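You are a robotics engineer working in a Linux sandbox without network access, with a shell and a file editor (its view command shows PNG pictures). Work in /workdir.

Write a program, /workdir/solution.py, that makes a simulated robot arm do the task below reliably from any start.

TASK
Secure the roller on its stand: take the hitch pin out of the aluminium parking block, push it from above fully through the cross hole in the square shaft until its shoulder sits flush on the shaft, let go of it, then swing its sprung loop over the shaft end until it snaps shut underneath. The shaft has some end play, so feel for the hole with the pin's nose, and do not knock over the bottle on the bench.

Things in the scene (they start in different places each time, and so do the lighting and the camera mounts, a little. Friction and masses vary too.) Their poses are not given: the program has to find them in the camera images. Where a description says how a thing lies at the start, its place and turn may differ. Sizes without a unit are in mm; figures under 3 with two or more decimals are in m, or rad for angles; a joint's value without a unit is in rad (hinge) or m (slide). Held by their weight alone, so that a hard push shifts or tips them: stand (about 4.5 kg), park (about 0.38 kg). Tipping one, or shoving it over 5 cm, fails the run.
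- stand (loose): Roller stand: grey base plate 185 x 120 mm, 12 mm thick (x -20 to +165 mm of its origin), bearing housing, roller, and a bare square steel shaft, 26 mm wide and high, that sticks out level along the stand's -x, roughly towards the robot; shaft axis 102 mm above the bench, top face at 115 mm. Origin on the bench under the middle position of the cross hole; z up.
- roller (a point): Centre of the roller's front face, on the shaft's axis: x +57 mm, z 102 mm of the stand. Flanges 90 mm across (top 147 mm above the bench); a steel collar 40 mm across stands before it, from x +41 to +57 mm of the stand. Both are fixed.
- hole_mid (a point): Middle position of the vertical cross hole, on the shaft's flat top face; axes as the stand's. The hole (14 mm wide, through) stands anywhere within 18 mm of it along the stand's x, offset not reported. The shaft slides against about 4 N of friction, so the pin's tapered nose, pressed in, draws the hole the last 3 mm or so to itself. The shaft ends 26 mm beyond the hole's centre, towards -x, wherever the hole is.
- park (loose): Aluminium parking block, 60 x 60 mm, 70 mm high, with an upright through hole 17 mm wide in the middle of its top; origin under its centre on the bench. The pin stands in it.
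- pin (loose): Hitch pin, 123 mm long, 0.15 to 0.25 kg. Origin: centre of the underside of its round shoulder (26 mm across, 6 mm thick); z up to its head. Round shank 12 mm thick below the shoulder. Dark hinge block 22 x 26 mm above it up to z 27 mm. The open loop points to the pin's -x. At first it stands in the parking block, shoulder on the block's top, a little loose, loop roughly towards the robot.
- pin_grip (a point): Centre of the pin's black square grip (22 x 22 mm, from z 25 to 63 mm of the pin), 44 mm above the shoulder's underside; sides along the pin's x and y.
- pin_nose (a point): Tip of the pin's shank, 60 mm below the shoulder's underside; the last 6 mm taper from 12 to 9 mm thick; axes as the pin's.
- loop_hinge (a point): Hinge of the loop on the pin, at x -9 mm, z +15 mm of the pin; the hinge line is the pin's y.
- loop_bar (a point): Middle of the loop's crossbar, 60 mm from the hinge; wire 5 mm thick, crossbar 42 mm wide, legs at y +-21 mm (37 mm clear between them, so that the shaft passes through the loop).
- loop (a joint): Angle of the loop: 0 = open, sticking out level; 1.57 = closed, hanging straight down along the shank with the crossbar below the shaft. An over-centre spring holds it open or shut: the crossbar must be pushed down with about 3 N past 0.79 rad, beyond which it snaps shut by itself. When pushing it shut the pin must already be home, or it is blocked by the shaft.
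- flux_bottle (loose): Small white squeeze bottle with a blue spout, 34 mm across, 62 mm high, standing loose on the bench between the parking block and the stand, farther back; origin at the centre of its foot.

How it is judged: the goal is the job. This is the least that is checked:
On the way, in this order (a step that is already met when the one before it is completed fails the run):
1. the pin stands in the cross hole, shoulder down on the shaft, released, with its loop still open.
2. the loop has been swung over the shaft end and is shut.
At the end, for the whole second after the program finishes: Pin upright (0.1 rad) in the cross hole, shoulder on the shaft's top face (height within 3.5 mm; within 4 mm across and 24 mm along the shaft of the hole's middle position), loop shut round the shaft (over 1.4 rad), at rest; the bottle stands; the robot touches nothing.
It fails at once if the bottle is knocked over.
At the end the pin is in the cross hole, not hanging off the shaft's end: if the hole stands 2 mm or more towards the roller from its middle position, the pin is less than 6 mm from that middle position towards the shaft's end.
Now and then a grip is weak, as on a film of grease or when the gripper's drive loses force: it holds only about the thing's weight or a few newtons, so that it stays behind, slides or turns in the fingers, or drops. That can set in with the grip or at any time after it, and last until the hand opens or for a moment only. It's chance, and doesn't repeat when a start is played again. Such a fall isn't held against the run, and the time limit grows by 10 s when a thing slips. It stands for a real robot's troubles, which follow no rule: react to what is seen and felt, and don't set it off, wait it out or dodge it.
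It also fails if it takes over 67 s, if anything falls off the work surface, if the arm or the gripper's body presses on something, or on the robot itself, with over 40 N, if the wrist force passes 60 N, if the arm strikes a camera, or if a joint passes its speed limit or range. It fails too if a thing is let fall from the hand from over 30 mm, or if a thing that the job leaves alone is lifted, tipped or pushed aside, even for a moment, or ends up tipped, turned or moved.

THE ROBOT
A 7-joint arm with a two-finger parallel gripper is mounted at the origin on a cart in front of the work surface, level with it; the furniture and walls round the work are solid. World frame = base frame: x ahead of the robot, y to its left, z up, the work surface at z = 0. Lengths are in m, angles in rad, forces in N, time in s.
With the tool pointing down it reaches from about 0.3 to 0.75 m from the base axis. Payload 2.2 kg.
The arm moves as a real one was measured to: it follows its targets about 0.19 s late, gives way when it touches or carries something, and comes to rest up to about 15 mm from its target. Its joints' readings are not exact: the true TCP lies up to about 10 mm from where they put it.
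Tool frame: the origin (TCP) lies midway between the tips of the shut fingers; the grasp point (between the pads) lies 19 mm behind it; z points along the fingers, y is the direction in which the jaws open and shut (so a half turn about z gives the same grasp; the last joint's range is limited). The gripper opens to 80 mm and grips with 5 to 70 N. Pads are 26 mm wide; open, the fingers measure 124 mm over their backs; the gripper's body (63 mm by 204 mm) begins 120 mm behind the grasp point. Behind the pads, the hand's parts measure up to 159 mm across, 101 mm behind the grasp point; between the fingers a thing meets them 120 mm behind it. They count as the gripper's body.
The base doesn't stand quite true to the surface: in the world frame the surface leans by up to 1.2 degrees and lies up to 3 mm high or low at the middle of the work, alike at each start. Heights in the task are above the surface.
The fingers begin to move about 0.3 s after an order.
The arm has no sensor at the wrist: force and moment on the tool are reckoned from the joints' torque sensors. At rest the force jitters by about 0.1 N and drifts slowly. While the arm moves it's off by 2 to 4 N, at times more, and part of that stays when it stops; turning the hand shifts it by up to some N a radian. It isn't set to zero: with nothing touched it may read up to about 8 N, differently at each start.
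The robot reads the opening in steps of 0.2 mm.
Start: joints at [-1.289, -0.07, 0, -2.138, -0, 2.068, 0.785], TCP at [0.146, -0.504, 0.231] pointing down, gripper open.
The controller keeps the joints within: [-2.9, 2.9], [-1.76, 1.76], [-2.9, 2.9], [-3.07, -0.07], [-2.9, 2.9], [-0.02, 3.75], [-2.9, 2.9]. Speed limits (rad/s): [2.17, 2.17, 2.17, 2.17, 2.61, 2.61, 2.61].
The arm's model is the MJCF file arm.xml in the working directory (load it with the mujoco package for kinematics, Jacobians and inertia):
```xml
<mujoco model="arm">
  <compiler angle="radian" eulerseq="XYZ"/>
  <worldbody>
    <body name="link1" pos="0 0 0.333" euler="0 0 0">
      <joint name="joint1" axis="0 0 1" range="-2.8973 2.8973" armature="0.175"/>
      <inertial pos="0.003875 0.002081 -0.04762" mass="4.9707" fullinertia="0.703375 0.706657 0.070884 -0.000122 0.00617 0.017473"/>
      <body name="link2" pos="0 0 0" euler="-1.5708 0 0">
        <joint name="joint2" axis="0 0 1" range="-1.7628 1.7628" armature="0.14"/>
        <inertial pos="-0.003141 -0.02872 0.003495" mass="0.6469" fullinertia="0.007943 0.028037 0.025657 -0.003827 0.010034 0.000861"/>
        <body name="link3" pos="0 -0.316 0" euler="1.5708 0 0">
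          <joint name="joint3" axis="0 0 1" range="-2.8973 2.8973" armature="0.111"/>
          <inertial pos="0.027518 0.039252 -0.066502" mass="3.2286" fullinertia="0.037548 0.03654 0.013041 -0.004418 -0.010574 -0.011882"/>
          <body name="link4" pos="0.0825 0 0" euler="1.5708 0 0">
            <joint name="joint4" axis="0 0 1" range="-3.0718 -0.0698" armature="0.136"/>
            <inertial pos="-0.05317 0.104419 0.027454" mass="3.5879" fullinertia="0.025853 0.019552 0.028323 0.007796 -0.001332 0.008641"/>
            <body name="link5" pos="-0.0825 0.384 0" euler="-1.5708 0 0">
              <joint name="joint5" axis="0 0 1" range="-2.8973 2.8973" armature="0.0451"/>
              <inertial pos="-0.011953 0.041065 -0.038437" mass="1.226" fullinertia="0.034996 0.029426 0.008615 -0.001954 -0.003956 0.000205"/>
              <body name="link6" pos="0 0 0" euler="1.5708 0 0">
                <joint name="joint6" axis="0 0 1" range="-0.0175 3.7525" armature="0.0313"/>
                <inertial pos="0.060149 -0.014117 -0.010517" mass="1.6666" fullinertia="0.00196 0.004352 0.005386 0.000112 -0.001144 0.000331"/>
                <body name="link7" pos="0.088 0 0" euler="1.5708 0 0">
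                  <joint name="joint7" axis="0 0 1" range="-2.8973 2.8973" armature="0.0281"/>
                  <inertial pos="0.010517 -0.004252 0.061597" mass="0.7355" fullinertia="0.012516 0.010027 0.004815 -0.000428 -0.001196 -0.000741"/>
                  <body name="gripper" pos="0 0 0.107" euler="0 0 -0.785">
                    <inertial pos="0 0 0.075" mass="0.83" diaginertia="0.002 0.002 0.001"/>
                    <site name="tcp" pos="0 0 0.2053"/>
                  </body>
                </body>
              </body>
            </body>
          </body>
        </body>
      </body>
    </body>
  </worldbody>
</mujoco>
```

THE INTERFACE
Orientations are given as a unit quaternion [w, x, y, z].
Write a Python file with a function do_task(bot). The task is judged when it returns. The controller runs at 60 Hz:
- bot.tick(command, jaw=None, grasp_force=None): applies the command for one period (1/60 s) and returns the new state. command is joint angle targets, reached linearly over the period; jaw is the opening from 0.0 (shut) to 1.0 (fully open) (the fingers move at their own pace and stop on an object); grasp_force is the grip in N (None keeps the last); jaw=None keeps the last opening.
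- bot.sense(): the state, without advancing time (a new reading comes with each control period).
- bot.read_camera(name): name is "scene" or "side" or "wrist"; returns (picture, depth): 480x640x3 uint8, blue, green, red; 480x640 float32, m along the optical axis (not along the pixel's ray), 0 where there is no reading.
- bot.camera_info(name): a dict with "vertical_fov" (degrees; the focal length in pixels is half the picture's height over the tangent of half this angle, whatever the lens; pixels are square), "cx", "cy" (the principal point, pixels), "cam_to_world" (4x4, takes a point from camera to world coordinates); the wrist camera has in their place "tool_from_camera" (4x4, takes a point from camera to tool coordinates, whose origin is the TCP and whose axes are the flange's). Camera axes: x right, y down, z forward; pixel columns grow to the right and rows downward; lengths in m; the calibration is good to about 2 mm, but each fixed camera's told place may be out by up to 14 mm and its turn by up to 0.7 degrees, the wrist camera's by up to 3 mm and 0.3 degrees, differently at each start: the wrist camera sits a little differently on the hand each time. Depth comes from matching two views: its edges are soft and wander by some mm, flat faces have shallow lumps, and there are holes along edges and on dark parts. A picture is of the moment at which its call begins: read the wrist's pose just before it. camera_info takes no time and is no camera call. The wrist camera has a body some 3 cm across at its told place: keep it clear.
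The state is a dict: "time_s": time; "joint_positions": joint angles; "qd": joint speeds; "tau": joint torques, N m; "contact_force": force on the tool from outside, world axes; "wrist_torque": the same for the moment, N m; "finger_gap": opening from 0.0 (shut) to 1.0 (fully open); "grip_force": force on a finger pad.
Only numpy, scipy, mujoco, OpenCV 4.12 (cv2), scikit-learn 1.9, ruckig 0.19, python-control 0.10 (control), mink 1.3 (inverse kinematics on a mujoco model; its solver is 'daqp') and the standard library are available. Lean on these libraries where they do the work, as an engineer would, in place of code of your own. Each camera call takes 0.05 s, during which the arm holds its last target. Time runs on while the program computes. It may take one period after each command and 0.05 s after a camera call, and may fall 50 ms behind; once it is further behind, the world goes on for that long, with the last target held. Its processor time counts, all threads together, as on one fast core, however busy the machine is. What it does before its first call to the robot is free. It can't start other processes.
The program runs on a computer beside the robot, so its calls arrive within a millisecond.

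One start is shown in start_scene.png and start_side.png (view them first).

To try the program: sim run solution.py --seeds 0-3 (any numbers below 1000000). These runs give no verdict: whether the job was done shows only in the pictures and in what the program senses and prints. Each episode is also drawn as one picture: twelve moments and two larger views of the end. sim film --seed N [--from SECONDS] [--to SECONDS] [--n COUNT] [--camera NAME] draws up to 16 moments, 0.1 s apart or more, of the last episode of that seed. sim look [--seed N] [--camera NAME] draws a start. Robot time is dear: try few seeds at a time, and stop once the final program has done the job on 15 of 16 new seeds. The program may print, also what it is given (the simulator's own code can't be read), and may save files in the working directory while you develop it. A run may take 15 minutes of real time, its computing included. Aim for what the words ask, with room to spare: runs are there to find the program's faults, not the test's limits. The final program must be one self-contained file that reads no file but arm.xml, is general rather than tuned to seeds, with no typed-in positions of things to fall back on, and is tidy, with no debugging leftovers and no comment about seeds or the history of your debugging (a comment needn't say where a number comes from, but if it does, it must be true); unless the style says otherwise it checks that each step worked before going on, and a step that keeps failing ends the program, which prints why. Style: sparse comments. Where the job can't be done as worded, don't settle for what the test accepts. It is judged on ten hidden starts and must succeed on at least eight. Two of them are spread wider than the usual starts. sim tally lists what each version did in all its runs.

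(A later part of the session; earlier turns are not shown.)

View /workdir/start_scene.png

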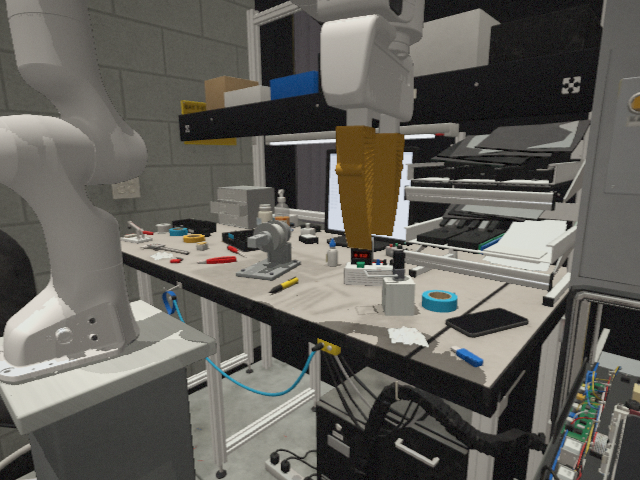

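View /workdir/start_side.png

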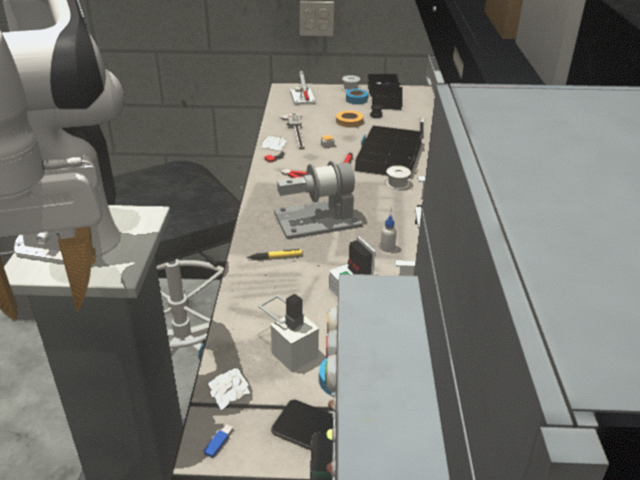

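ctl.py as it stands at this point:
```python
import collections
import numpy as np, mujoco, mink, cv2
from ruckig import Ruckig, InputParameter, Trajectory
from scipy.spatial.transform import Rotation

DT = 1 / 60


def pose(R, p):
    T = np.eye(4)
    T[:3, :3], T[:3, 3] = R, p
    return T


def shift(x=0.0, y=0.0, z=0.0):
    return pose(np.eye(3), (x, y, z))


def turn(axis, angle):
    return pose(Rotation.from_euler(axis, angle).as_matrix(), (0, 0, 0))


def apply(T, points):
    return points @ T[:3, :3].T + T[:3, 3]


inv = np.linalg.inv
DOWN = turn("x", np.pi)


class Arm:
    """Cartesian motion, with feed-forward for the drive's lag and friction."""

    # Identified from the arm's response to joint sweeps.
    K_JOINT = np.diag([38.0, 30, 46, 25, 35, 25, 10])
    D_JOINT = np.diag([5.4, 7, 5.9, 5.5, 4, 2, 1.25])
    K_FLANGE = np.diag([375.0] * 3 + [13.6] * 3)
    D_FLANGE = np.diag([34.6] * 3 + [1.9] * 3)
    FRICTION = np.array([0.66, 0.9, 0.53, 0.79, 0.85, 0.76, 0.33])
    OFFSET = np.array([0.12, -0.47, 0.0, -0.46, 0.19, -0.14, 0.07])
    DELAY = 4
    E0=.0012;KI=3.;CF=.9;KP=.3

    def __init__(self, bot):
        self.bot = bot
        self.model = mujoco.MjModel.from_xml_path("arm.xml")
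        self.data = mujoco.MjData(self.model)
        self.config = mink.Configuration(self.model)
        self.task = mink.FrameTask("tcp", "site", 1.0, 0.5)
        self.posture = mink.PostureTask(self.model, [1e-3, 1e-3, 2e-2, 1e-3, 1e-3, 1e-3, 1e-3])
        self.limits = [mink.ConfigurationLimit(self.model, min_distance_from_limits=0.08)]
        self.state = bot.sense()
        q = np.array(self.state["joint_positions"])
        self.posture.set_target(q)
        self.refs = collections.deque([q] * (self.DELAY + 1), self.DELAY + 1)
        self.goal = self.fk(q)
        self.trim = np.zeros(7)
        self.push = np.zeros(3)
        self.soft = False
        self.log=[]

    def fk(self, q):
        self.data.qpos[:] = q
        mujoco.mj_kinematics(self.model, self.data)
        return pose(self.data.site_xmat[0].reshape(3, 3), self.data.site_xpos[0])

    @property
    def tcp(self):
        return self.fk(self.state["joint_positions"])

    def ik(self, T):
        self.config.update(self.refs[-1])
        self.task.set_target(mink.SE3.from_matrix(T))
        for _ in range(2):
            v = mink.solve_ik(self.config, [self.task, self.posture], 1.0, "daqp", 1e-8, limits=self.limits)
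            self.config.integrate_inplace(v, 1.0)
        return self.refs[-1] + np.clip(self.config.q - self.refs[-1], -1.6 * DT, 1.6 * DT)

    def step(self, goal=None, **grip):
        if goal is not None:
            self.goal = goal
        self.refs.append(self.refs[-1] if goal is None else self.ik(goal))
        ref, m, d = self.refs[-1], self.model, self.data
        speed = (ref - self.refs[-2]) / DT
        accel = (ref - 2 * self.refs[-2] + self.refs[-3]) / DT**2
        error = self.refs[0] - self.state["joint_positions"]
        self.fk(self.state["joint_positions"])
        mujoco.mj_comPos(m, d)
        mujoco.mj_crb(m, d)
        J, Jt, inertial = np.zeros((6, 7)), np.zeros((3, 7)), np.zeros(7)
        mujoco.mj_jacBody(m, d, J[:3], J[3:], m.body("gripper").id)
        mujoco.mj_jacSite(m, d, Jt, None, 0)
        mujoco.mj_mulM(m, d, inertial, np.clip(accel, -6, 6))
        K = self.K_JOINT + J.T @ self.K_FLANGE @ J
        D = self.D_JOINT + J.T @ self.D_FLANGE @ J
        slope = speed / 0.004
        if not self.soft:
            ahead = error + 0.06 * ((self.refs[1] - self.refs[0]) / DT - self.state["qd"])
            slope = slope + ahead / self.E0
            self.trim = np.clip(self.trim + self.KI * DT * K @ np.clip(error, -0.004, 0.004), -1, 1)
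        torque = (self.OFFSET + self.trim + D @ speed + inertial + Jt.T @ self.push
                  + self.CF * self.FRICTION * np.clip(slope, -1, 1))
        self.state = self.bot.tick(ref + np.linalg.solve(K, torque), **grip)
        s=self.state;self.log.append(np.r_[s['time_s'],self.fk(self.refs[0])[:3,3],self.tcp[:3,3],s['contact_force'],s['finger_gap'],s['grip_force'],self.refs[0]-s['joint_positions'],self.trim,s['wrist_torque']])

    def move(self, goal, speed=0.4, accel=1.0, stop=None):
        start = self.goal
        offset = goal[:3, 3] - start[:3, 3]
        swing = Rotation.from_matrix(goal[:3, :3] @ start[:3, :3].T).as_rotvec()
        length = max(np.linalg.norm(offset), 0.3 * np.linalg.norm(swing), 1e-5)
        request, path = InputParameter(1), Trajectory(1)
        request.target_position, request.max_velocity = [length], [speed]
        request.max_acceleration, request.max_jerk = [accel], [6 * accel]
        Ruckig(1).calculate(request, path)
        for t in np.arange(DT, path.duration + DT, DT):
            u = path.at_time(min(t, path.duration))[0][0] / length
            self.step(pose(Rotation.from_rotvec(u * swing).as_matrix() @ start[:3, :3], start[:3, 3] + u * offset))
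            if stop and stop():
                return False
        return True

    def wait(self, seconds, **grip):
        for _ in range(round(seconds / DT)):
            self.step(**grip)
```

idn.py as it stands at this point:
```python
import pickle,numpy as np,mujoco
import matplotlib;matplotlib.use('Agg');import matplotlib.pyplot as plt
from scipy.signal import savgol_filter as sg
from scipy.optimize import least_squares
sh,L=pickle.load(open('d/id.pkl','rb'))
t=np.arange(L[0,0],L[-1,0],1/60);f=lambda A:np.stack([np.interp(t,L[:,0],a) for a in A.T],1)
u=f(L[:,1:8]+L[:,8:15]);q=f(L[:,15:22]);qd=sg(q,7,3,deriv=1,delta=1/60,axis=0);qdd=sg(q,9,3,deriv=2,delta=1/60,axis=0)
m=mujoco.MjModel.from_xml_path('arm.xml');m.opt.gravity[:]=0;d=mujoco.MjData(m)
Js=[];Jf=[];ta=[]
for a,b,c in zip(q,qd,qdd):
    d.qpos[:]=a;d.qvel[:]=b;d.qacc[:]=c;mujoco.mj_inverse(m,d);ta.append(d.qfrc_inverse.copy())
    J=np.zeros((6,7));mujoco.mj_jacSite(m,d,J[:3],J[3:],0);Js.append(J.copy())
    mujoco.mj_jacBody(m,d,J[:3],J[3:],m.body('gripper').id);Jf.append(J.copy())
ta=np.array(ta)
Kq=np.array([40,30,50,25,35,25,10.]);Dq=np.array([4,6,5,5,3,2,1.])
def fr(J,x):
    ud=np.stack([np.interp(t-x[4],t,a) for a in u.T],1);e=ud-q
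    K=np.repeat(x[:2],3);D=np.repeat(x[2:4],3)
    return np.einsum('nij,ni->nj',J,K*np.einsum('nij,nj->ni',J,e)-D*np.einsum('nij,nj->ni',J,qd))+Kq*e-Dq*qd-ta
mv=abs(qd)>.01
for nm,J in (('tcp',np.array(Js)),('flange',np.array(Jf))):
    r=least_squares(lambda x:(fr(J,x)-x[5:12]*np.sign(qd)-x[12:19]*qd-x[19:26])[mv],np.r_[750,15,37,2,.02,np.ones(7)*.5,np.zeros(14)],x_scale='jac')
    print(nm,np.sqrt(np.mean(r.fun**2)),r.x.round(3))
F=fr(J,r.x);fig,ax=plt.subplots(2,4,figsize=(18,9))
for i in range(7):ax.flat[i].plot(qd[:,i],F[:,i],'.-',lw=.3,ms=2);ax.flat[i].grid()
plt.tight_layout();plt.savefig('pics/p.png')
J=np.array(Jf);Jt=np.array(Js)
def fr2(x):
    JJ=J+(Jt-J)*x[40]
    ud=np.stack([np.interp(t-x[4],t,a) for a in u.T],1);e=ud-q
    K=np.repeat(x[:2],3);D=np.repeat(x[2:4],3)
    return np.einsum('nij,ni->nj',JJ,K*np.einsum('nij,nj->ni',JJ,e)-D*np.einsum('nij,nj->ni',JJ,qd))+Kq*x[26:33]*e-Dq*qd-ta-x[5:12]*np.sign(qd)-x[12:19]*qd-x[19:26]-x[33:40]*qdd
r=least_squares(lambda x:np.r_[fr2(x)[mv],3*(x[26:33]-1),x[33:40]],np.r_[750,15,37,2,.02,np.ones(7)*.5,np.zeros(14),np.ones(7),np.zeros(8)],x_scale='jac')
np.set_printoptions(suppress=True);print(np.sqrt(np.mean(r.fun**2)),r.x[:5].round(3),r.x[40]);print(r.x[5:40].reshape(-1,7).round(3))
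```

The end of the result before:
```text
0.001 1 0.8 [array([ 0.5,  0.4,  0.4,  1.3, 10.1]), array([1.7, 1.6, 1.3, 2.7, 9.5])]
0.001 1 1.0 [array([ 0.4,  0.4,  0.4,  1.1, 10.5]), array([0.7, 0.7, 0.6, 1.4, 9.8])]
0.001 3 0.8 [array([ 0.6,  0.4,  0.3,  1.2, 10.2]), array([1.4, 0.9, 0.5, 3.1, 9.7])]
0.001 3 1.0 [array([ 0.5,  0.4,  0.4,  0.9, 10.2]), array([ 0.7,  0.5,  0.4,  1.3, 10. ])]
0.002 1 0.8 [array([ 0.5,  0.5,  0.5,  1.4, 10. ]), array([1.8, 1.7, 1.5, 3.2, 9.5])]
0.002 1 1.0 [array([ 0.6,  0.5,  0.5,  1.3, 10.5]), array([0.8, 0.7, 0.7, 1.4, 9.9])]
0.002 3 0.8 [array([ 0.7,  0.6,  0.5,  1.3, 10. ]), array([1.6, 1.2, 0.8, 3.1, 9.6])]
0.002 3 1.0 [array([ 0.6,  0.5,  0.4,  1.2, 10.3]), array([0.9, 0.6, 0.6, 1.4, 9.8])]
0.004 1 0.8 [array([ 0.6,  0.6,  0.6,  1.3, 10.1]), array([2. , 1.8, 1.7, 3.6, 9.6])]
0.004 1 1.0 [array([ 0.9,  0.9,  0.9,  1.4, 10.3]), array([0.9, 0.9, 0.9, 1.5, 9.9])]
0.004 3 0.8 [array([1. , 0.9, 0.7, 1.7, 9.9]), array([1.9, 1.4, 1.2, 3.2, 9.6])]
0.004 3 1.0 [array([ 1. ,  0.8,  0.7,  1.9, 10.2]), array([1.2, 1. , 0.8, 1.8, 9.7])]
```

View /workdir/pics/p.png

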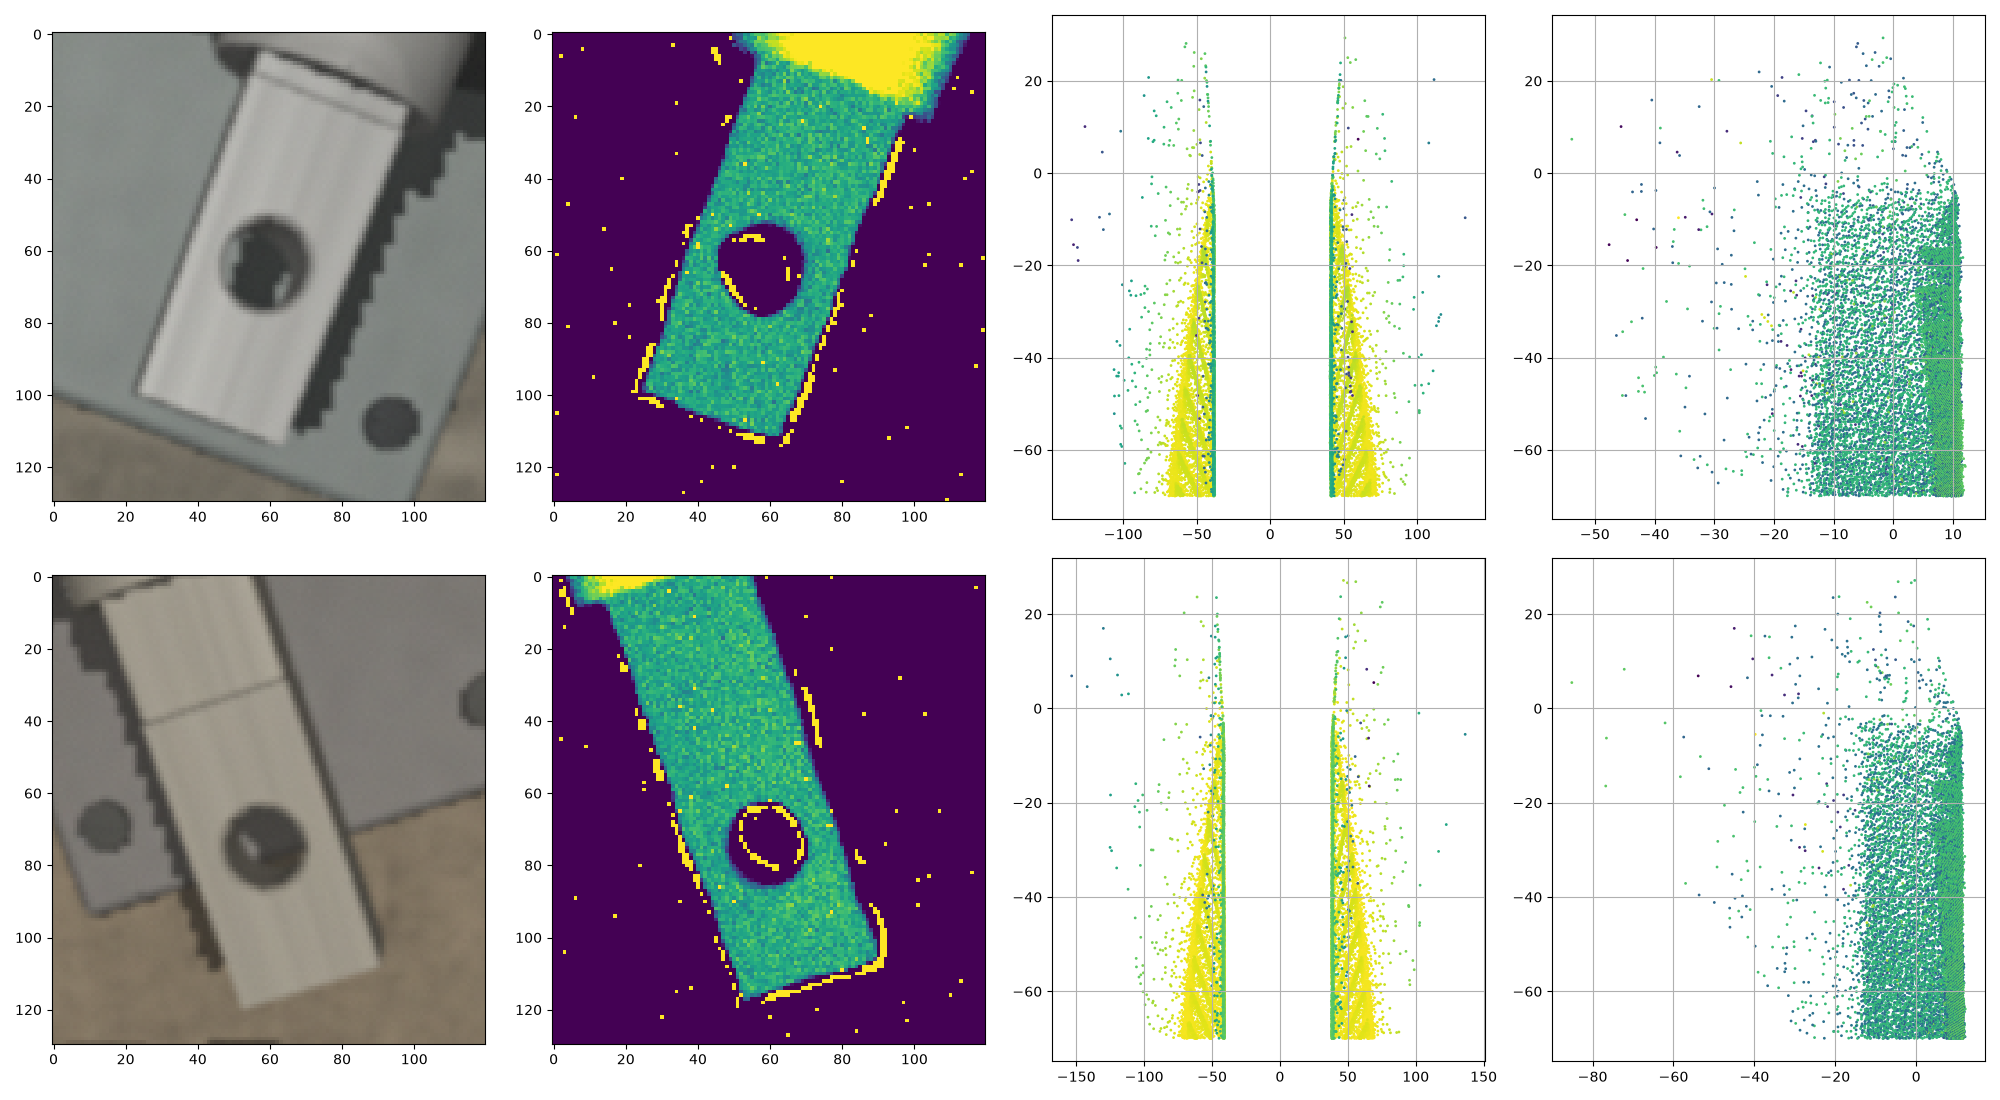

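```bash
cd /workdir; python - <<'E'
s=open('ctl.py').read()
s=s.replace("    E0=.0012;KI=3.;CF=.9;KP=.3\n","").replace("self.E0","0.0012").replace("self.KI","2.5").replace("self.CF","0.95").replace("        self.log=[]\n","")
s='\n'.join(l for l in s.split('\n') if 'self.log' not in l)
s=s[s.index('def pose'):]
head='''"""Takes the hitch pin from its parking block, seats it in the shaft and shuts its loop."""
import collections

import cv2
import mink
import mujoco
import numpy as np
from ruckig import InputParameter, Ruckig, Trajectory
from scipy.optimize import least_squares
from scipy.spatial.transform import Rotation

DT = 1 / 60
SHAFT_TOP = 0.115
PARK_TOP = 0.070
SHANK = 0.060
HINGE = np.array([-0.009, 0.0, 0.015])
LOOP = 0.060
GRIP_HEIGHT = 0.031  # fingertips above the shoulder's underside, clear of the hinge block
GRIP_FORCE = 45.0
CARRY_HEIGHT = 0.220  # of the shoulder


class Failure(Exception):
    pass


'''
body='''

def grid(xs, ys):
    return np.stack(np.meshgrid(xs, ys), -1).reshape(-1, 2).astype(float)


def ring(radius, angles):
    return radius * np.c_[np.cos(angles), np.sin(angles)]


def thin(points, count):
    return points[:: max(1, len(points) // count)]


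def heading(T):
    return np.arctan2(T[1, 0], T[0, 0])


def upright(T):
    return shift(*T[:3, 3]) @ turn("z", heading(T))


def tilt(T):
    return np.arccos(np.clip(T[2, 2], -1, 1))


class Camera:
    """The wrist camera."""

    def __init__(self, arm):
        self.arm = arm
        info = arm.bot.camera_info("wrist")
        self.mount = np.array(info["tool_from_camera"])
        focal = 240 / np.tan(np.radians(info["vertical_fov"]) / 2)
        v, u = np.mgrid[:480, :640]
        self.rays = np.dstack([(u - info["cx"]) / focal, (v - info["cy"]) / focal, np.ones(u.shape)])

    def look(self):
        self.arm.state = self.arm.bot.sense()
        tool = self.arm.tcp
        return View(self, tool, *self.arm.bot.read_camera("wrist"))

    def centre_on_fingers(self):
        """Corrects the mount sideways so that the open pads lie evenly about the TCP."""
        view = self.look()
        x, y, z = apply(self.mount, view.local[view.depth > 0]).T
        pads = (abs(x) < 0.007) & (z > -0.05) & (z < -0.01) & (abs(abs(y) - 0.04) < 0.006)
        left, right = y[pads & (y > 0)], y[pads & (y < 0)]
        if min(len(left), len(right)) > 50:
            self.mount[1, 3] -= (np.median(left) + np.median(right)) / 2


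class View:
    def __init__(self, camera, tool, picture, depth):
        self.tool, self.pose, self.rays = tool, tool @ camera.mount, camera.rays
        self.picture, self.depth = picture, depth
        self.local = camera.rays * depth[..., None]
        orange = cv2.inRange(cv2.cvtColor(picture, cv2.COLOR_BGR2HSV), (8, 130, 20), (28, 255, 255))
        orange = cv2.morphologyEx(orange * (depth < 0.23), cv2.MORPH_OPEN, np.ones((3, 3)))
        self.fingers = cv2.dilate(orange, np.ones((9, 9))) > 0
        self.points = apply(self.pose, self.local[(depth > 0) & ~self.fingers])


def fit_bench(points):
    """The frame in which the bench is the plane z = 0."""
    p = thin(points[abs(points[:, 2]) < 0.03], 4000)
    if len(p) < 500:
        raise Failure("the bench is not in view")
    A = np.c_[p[:, :2], np.ones(len(p))]
    a, b, c = least_squares(lambda k: A @ k - p[:, 2], [0, 0, np.median(p[:, 2])], loss="cauchy", f_scale=0.001).x
    return shift(z=c) @ turn("xy", [np.arctan(b), -np.arctan(a)])


# Height templates, in mm: (places, lowest height, highest height). The first entry lies at the origin.
PARKED_PIN = [
    (grid([-6, 0, 6], [-6, 0, 6]), 125, 141),
    (ring(23, np.linspace(-1.6, 1.6, 9)), 63, 77),
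    (np.r_[grid([-69], [-14, -7, 0, 7, 14]), grid([-40, -50, -60], [-21, 21])], 76, 95),
    (np.r_[grid([-54], [-8, 0, 8]), ring(54, np.linspace(-2.2, 2.2, 12))], -10, 55),
]
SHAFT = [
    (grid([-18, -12, 12, 18], [-7, 0, 7]), 109, 121),
    (grid([-12, 0, 12], [-30, -22, 22, 30]), -10, 30),
    (grid([-40, -34], [-8, 0, 8]), -10, 30),
    (grid([85, 100], [-10, 0, 10]), 122, 155),
]


def match_template(points, template):
    """The best place and heading for a template on the height map, and its score (at most 1)."""
    cell, corner, shape = 0.003, np.array([0.15, -0.8]), (280, 500)
    p = points[(points[:, 2] > -0.02) & (points[:, 2] < 0.17)]
    index = ((p[:, :2] - corner) / cell).astype(int)
    inside = np.all((index >= 0) & (index < shape), axis=1)
    heights = np.full(shape, -np.inf)
    np.maximum.at(heights, tuple(index[inside].T), p[inside, 2] * 1000)
    votes = [np.where(np.isinf(heights), 0, np.where((heights > lo) & (heights < hi), 1, -1)) for _, lo, hi in template]
    seeds = np.argwhere(cv2.dilate(np.uint8(votes[0] > 0), np.ones((5, 5)))[40:-40, 40:-40]) + 40
    best = (None, -1.0)
    for yaw in np.arange(-1.5, 1.51, 0.07) if len(seeds) else []:
        score = 0
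        for (places, _, _), vote in zip(template, votes):
            steps = np.rint(places @ turn("z", yaw)[:2, :2].T / 1000 / cell).astype(int)
            score += vote[seeds[:, :1] + steps[:, 0], seeds[:, 1:] + steps[:, 1]].mean(1) / len(template)
        if score.max() > best[1]:
            best = (shift(*(corner + (seeds[score.argmax()] + 0.5) * cell)) @ turn("z", yaw), score.max())
    return best


def solid(*gaps):
    """Signed distance to the intersection of mutually perpendicular slabs."""
    gaps = np.array(gaps)
    return np.linalg.norm(np.maximum(gaps, 0), axis=0) + np.minimum(gaps.max(0), 0)


def loop_distance(p, angle):
    x, y, z = (p - HINGE).T
    along = -x * np.cos(angle) - z * np.sin(angle)
    across = x * np.sin(angle) - z * np.cos(angle)
    return np.hypot(solid(abs(along - LOOP / 2) - LOOP / 2, abs(y) - 0.021), across) - 0.0025


def body_distance(p):
    x, y, z = p.T
    radius = np.hypot(x, y)
    return np.min([
        solid(radius - np.clip(0.0045 + (z + SHANK) / 4, 0.0045, 0.006), abs(z + SHANK / 2) - SHANK / 2),
        solid(radius - 0.013, abs(z - 0.003) - 0.003),
        solid(abs(x) - 0.011, abs(y) - 0.013, abs(z - 0.0165) - 0.0105),
        solid(abs(x) - 0.011, abs(y) - 0.011, abs(z - 0.044) - 0.019)], axis=0)


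def pin_distance(p, angle=0.0):
    return np.minimum(body_distance(p), loop_distance(p, angle))


def fit_pin(points, guess, freedom, angle=0.0):
    """Refines a pose of the pin; `freedom` is the prior's spread per axis of shift and turn."""
    p = apply(inv(guess), points)
    p = p[np.all(abs(p) < 0.09, axis=1)]
    p = thin(p[pin_distance(p, angle) < 0.012], 1500)
    pivot = shift(z=0.044)

    def change(k):
        return pivot @ pose(Rotation.from_rotvec(k[3:]).as_matrix(), k[:3]) @ inv(pivot)

    def distance(k):
        return pin_distance(apply(inv(change(k)), p), angle)

    k, freedom = np.zeros(6), np.array(freedom)
    for scale in (0.003, 0.0008) if len(p) > 50 else ():
        k = least_squares(lambda k: np.r_[np.arctan(distance(k) / scale), k / freedom], k,
                          x_scale=freedom, ftol=1e-3, max_nfev=15).x
    return guess @ change(k), np.mean(abs(distance(k)) < 0.0015) if len(p) > 50 else 0.0


def fit_hole(view, guess):
    """The hole's frame on the shaft's top face, from that face's outline, and the share of pixels that agree."""
    eye = inv(guess) @ view.pose
    p = apply(eye, view.local[::1, ::1])
    x, y, z = np.moveaxis(p, -1, 0)
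    seen = view.depth > 0
    face = seen & (abs(x) < 0.025) & (abs(y) < 0.02) & (abs(z) < 0.012)
    if face.sum() < 100:
        return guess, 0.0
    top = np.median(z[face])
    top = np.median(z[face & (abs(z - top) < 0.002)])
    rays = view.rays @ eye[:3, :3].T
    hits = eye[:2, 3] + rays[..., :2] * (top - eye[2, 3]) / rays[..., 2:]
    hidden = cv2.dilate(np.uint8(seen & (z > top + 0.004)), np.ones((7, 7))) > 0
    use = ~hidden & ~view.fingers & (abs(hits[..., 0] + 0.012) < 0.034) & (abs(hits[..., 1]) < 0.026)
    hits, on_face = thin(hits[use], 4000), thin((seen & (z > top - 0.002))[use], 4000)

    def misfit(k, blur):
        u, v = ((hits - k[:2]) @ turn("z", k[2])[:2, :2]).T
        inside = np.min([u + 0.026, 0.013 - abs(v), np.hypot(u, v) - 0.007], axis=0)
        return 0.5 + 0.5 * np.tanh(inside / blur) - on_face

    starts = [(a, b, 0) for a in np.arange(-0.016, 0.017, 0.004) for b in (-0.006, 0, 0.006)]
    k = min(starts, key=lambda k: np.sum(misfit(k, 0.002) ** 2))
    for blur in (0.002, 0.0007):
        k = least_squares(misfit, k, args=(blur,), x_scale=[0.001, 0.001, 0.03], ftol=1e-3).x
    return guess @ shift(k[0], k[1], top) @ turn("z", k[2]), np.mean(abs(misfit(k, 0.0007)) < 0.5)


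STANDING = [0.01, 0.01, 0.01, 0.002, 0.002, 0.2]
HELD = [0.01, 0.003, 0.01, 0.005, 0.1, 0.01]
GRASP = shift(z=GRIP_HEIGHT) @ DOWN


class Job:
    def __init__(self, bot):
        self.arm = Arm(bot)
        self.camera = Camera(self.arm)

    def survey(self):
        arm, views = self.arm, []
        self.camera.centre_on_fingers()
        for y in (-0.24, 0.10):
            arm.move(shift(0.38, y, 0.37) @ turn("y", -0.45) @ DOWN, 0.5, 1.3)
            arm.wait(0.25)
            views.append(self.camera.look())
        points = np.vstack([v.points[::2] for v in views])
        bench = fit_bench(points)
        arm.rebase(bench)
        points = apply(inv(bench), points)
        pin, a = match_template(points, PARKED_PIN)
        hole, b = match_template(points, SHAFT)
        print('survey', a, b, pin[:2, 3], heading(pin), hole[:2, 3], heading(hole), bench[2])
        self.pin, self.hole = pin @ shift(z=PARK_TOP), hole @ shift(z=SHAFT_TOP)

    def run(self):
        arm, look = self.arm, self.camera.look
        self.survey()
        arm.move(self.hole @ shift(-0.01, 0, 0.08) @ GRASP)
        arm.wait(0.3)
        self.hole, s = fit_hole(look(), self.hole); show('hole', self.hole, s)
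        arm.move(self.pin @ shift(-0.01, 0, 0.11) @ GRASP, 0.5, 1.3)
        arm.move(self.pin @ shift(z=0.06) @ GRASP)
        for z in (0.06, 0):
            arm.move(self.pin @ shift(z=z) @ GRASP, 0.15)
            arm.wait(0.3)
            p = look().points
            pin, s = fit_pin(p[p[:, 2] > self.pin[2, 3] + 0.006], self.pin, STANDING); show('pin', pin, s)
            self.pin = upright(pin)
        arm.move(self.pin @ GRASP)
        arm.wait(1.2, jaw=0, grasp_force=GRIP_FORCE)
        held = inv(GRASP)
        for z in (0, 0.03, CARRY_HEIGHT - PARK_TOP):
            arm.move(self.pin @ shift(z=z) @ GRASP, 0.25)
            arm.wait(0.2)
            v = look()
            held, s = fit_pin(apply(inv(v.tool), v.points), held, HELD); show('held', GRASP @ held, s)
        arm.move(self.hole @ shift(z=CARRY_HEIGHT - SHAFT_TOP) @ inv(held))
        for z in (0.08, 0.068):
            arm.move(self.hole @ shift(z=z) @ inv(held), 0.15)
            arm.wait(0.4)
            v = look()
            held, s = fit_pin(apply(inv(v.tool), v.points), held, HELD); show('held', GRASP @ held, s)
            self.hole, s = fit_hole(v, self.hole); show('hole', self.hole, s)
        arm.move(self.hole @ shift(z=0.064) @ inv(held), 0.15)
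        arm.wait(0.4)
        f0 = arm.state['contact_force'][2]
        stop = lambda: arm.state['contact_force'][2] - f0 > 8
        if not arm.move(self.hole @ shift(z=0.052) @ inv(held), 0.025, stop=stop):
            raise Failure('blocked')
        arm.soft = True
        arm.move(self.hole @ shift(z=-0.02) @ inv(held), 0.04, stop=stop)
        arm.wait(0.3)
        v = look()
        held, s = fit_pin(apply(inv(v.tool), v.points), held, HELD); show('held', GRASP @ held, s)
        show('in hole', inv(self.hole) @ v.tool @ held, s)
        arm.move(arm.tcp)
        arm.wait(0.8, jaw=0.7)
        arm.soft = False
        arm.move(self.hole @ shift(z=0.06) @ GRASP)
        arm.wait(0.2)
        p = look().points
        pin, s = fit_pin(p[p[:, 2] > self.hole[2, 3] + 0.004], self.hole, STANDING); show('pin', inv(self.hole) @ pin, s)
        pin = upright(pin)
        def tip(a): return pin @ shift(*(HINGE + [-LOOP * np.cos(a) - 0.003, 0, -LOOP * np.sin(a)])) @ DOWN
        arm.step(jaw=0)
        arm.move(shift(z=0.07) @ tip(0))
        arm.wait(0.3)
        arm.move(shift(z=0.008) @ tip(0))
        for a in np.linspace(-0.13, 1.05, 90):
            arm.step(tip(a))
        arm.wait(0.3)
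        arm.move(shift(z=0.07) @ tip(0))
        arm.step(jaw=1)
        arm.move(self.hole @ shift(-0.03, 0, 0.06) @ GRASP)
        arm.wait(0.6)
        look()


def show(n, T, s):
    print(n, (T[:3, 3] * 1000).round(1), np.degrees(Rotation.from_matrix(T[:3, :3]).as_rotvec()).round(1), round(s, 2))


def do_task(bot):
    try:
        Job(bot).run()
    except Failure as reason:
        print("Stopped:", reason)
'''
s=s.replace("        self.goal = self.fk(q)\n","        self.frame = np.eye(4)\n        self.goal = self.fk(q)\n")
s=s.replace("        return pose(self.data.site_xmat","        return inv(self.frame) @ pose(self.data.site_xmat")
s=s.replace("from_matrix(T))","from_matrix(self.frame @ T))")
s=s.replace("    def ik(self",'''    def rebase(self, frame):
        """Takes and gives all poses in `frame` from now on."""
        self.frame, self.goal = self.frame @ frame, inv(frame) @ self.goal

    def ik(self''')
open('solution.py','w').write(head+s.rstrip()+'\n'+body)
E
cat > mk.sh <<'E'
# builds dev.py: the solution plus recording
cat solution.py > dev.py
cat >> dev.py <<'F'

import pickle as _pk, time as _tm, builtins as _b
_R=dict(views=[],log=[],out=[])
_step=Arm.step
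def _s(self,*a,**k):
    _step(self,*a,**k);s=self.state
    _R['log'].append(np.r_[s['time_s'],self.fk(self.refs[0])[:3,3],self.tcp[:3,3],s['contact_force'],s['finger_gap'],s['grip_force'],s['joint_positions'],self.trim,s['wrist_torque']])
Arm.step=_s
_look=Camera.look
def _l(self):
    v=_look(self);_R['views'].append(dict(t=self.arm.state['time_s'],tool=v.tool,mount=self.mount.copy(),im=v.picture,dep=v.depth));return v
Camera.look=_l
def print(*a):
    _b.print('%.1f'%(_R['log'][-1][0] if _R['log'] else 0),'v%d'%(len(_R['views'])-1),*a)
_do=do_task
def do_task(bot):
    try:_do(bot)
    finally:
        _R['info']=bot.camera_info('wrist');n='d/r%05d.pkl'%(_tm.time()*10%1e5);_pk.dump(_R,open(n,'wb'));print(n)
F
E
cat > rv.py <<'E'
import sys,pickle,numpy as np,cv2
import matplotlib;matplotlib.use('Agg');import matplotlib.pyplot as plt
R=pickle.load(open(sys.argv[1],'rb'));L=np.array(R['log']);t=L[:,0]
fig,ax=plt.subplots(4,1,figsize=(18,12),sharex=True)
ax[0].plot(t,L[:,4:7]);ax[1].plot(t,(L[:,4:7]-L[:,1:4])*1e3);ax[1].set_ylim(-10,10);ax[2].plot(t,L[:,7:10]);ax[3].plot(t,L[:,10]*80,t,L[:,11])
for a in ax:a.grid()
if len(sys.argv)>3: ax[0].set_xlim(*eval(sys.argv[3]))
plt.tight_layout();plt.savefig('pics/p.png')
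V=R['views'];ids=eval(sys.argv[2]) if len(sys.argv)>2 else range(len(V))
ims=[cv2.putText(V[i]['im'].copy(),'%d %.1f'%(i,V[i]['t']),(5,25),0,.9,(0,255,255),2) for i in ids]
while len(ims)%4:ims.append(ims[0]*0)
im=np.vstack([np.hstack(ims[i:i+4]) for i in range(0,len(ims),4)]);cv2.imwrite('pics/v.png',cv2.resize(im,None,fx=.75,fy=.75,interpolation=cv2.INTER_AREA))
E
sh mk.sh; sim run dev.py --seeds 0; python rv.py $(ls -t d/r* | head -1)
```

```text
seed 0: ran (27.12 s, 0.08 s of it while the program computed)
  peaks (forces smoothed over 0.04 s; joint_speed as a share of its limit): {'wrist_N': 6.49, 'joint_speed': 0.77}
  printed:
    3.2 v2 survey 0.9277777777777778 1.0 [ 0.6105 -0.0395] 0.46000000000000174 [0.5955 0.1435] -0.5899999999999992 [-0.00213413 -0.00705807  0.99997281  0.00759226]
    4.8 v3 hole [602.6 137.4 112.9] [  0.    0.  -20.7] 0.96
    7.1 v4 pin [609.3 -47.8  68.2] [-0.1  0.1 24.3] 0.94
    8.2 v5 pin [608.9 -47.1  67.9] [-0.1  0.1 24.6] 0.95
    9.9 v6 held [-0.1  2.2  0.3] [-0.  -0.1 -0.2] 0.6
    10.7 v7 held [-0.2  0.2  0.3] [ 0.1  0.1 -0.3] 0.74
    11.8 v8 held [-0.3 -0.4  0.3] [ 0.3  0.2 -0.3] 0.97
    13.9 v9 held [-0.3 -0.2  0.3] [ 0.3  0.1 -0.5] 0.96
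    13.9 v9 hole [602.8 136.4 113. ] [  0.    0.  -18.8] 0.95
    14.8 v10 held [-0.3 -0.4  0.3] [0.4 0.2 0. ] 0.85
    14.8 v10 hole [602.7 136.4 112.9] [  0.    0.  -19.8] 0.96
    18.0 v11 held [-0.1 -0.3  0.4] [ 0.4 -0.1 -0.2] 0.77
    18.0 v11 in hole [-1.5  0.6 -0.3] [-0.  -0.2 -0.1] 0.77
    20.0 v12 pin [-1.5  0.9 -0.4] [-0.  -0.2 -0.9] 0.93
    25.8 v13 d/r78035.pkl
seed 0 drawn, picture: /workdir/pics/film_10_0.png
1 run
```

View /workdir/pics/v.png

View /workdir/pics/p.png

View /workdir/pics/film_10_0.png

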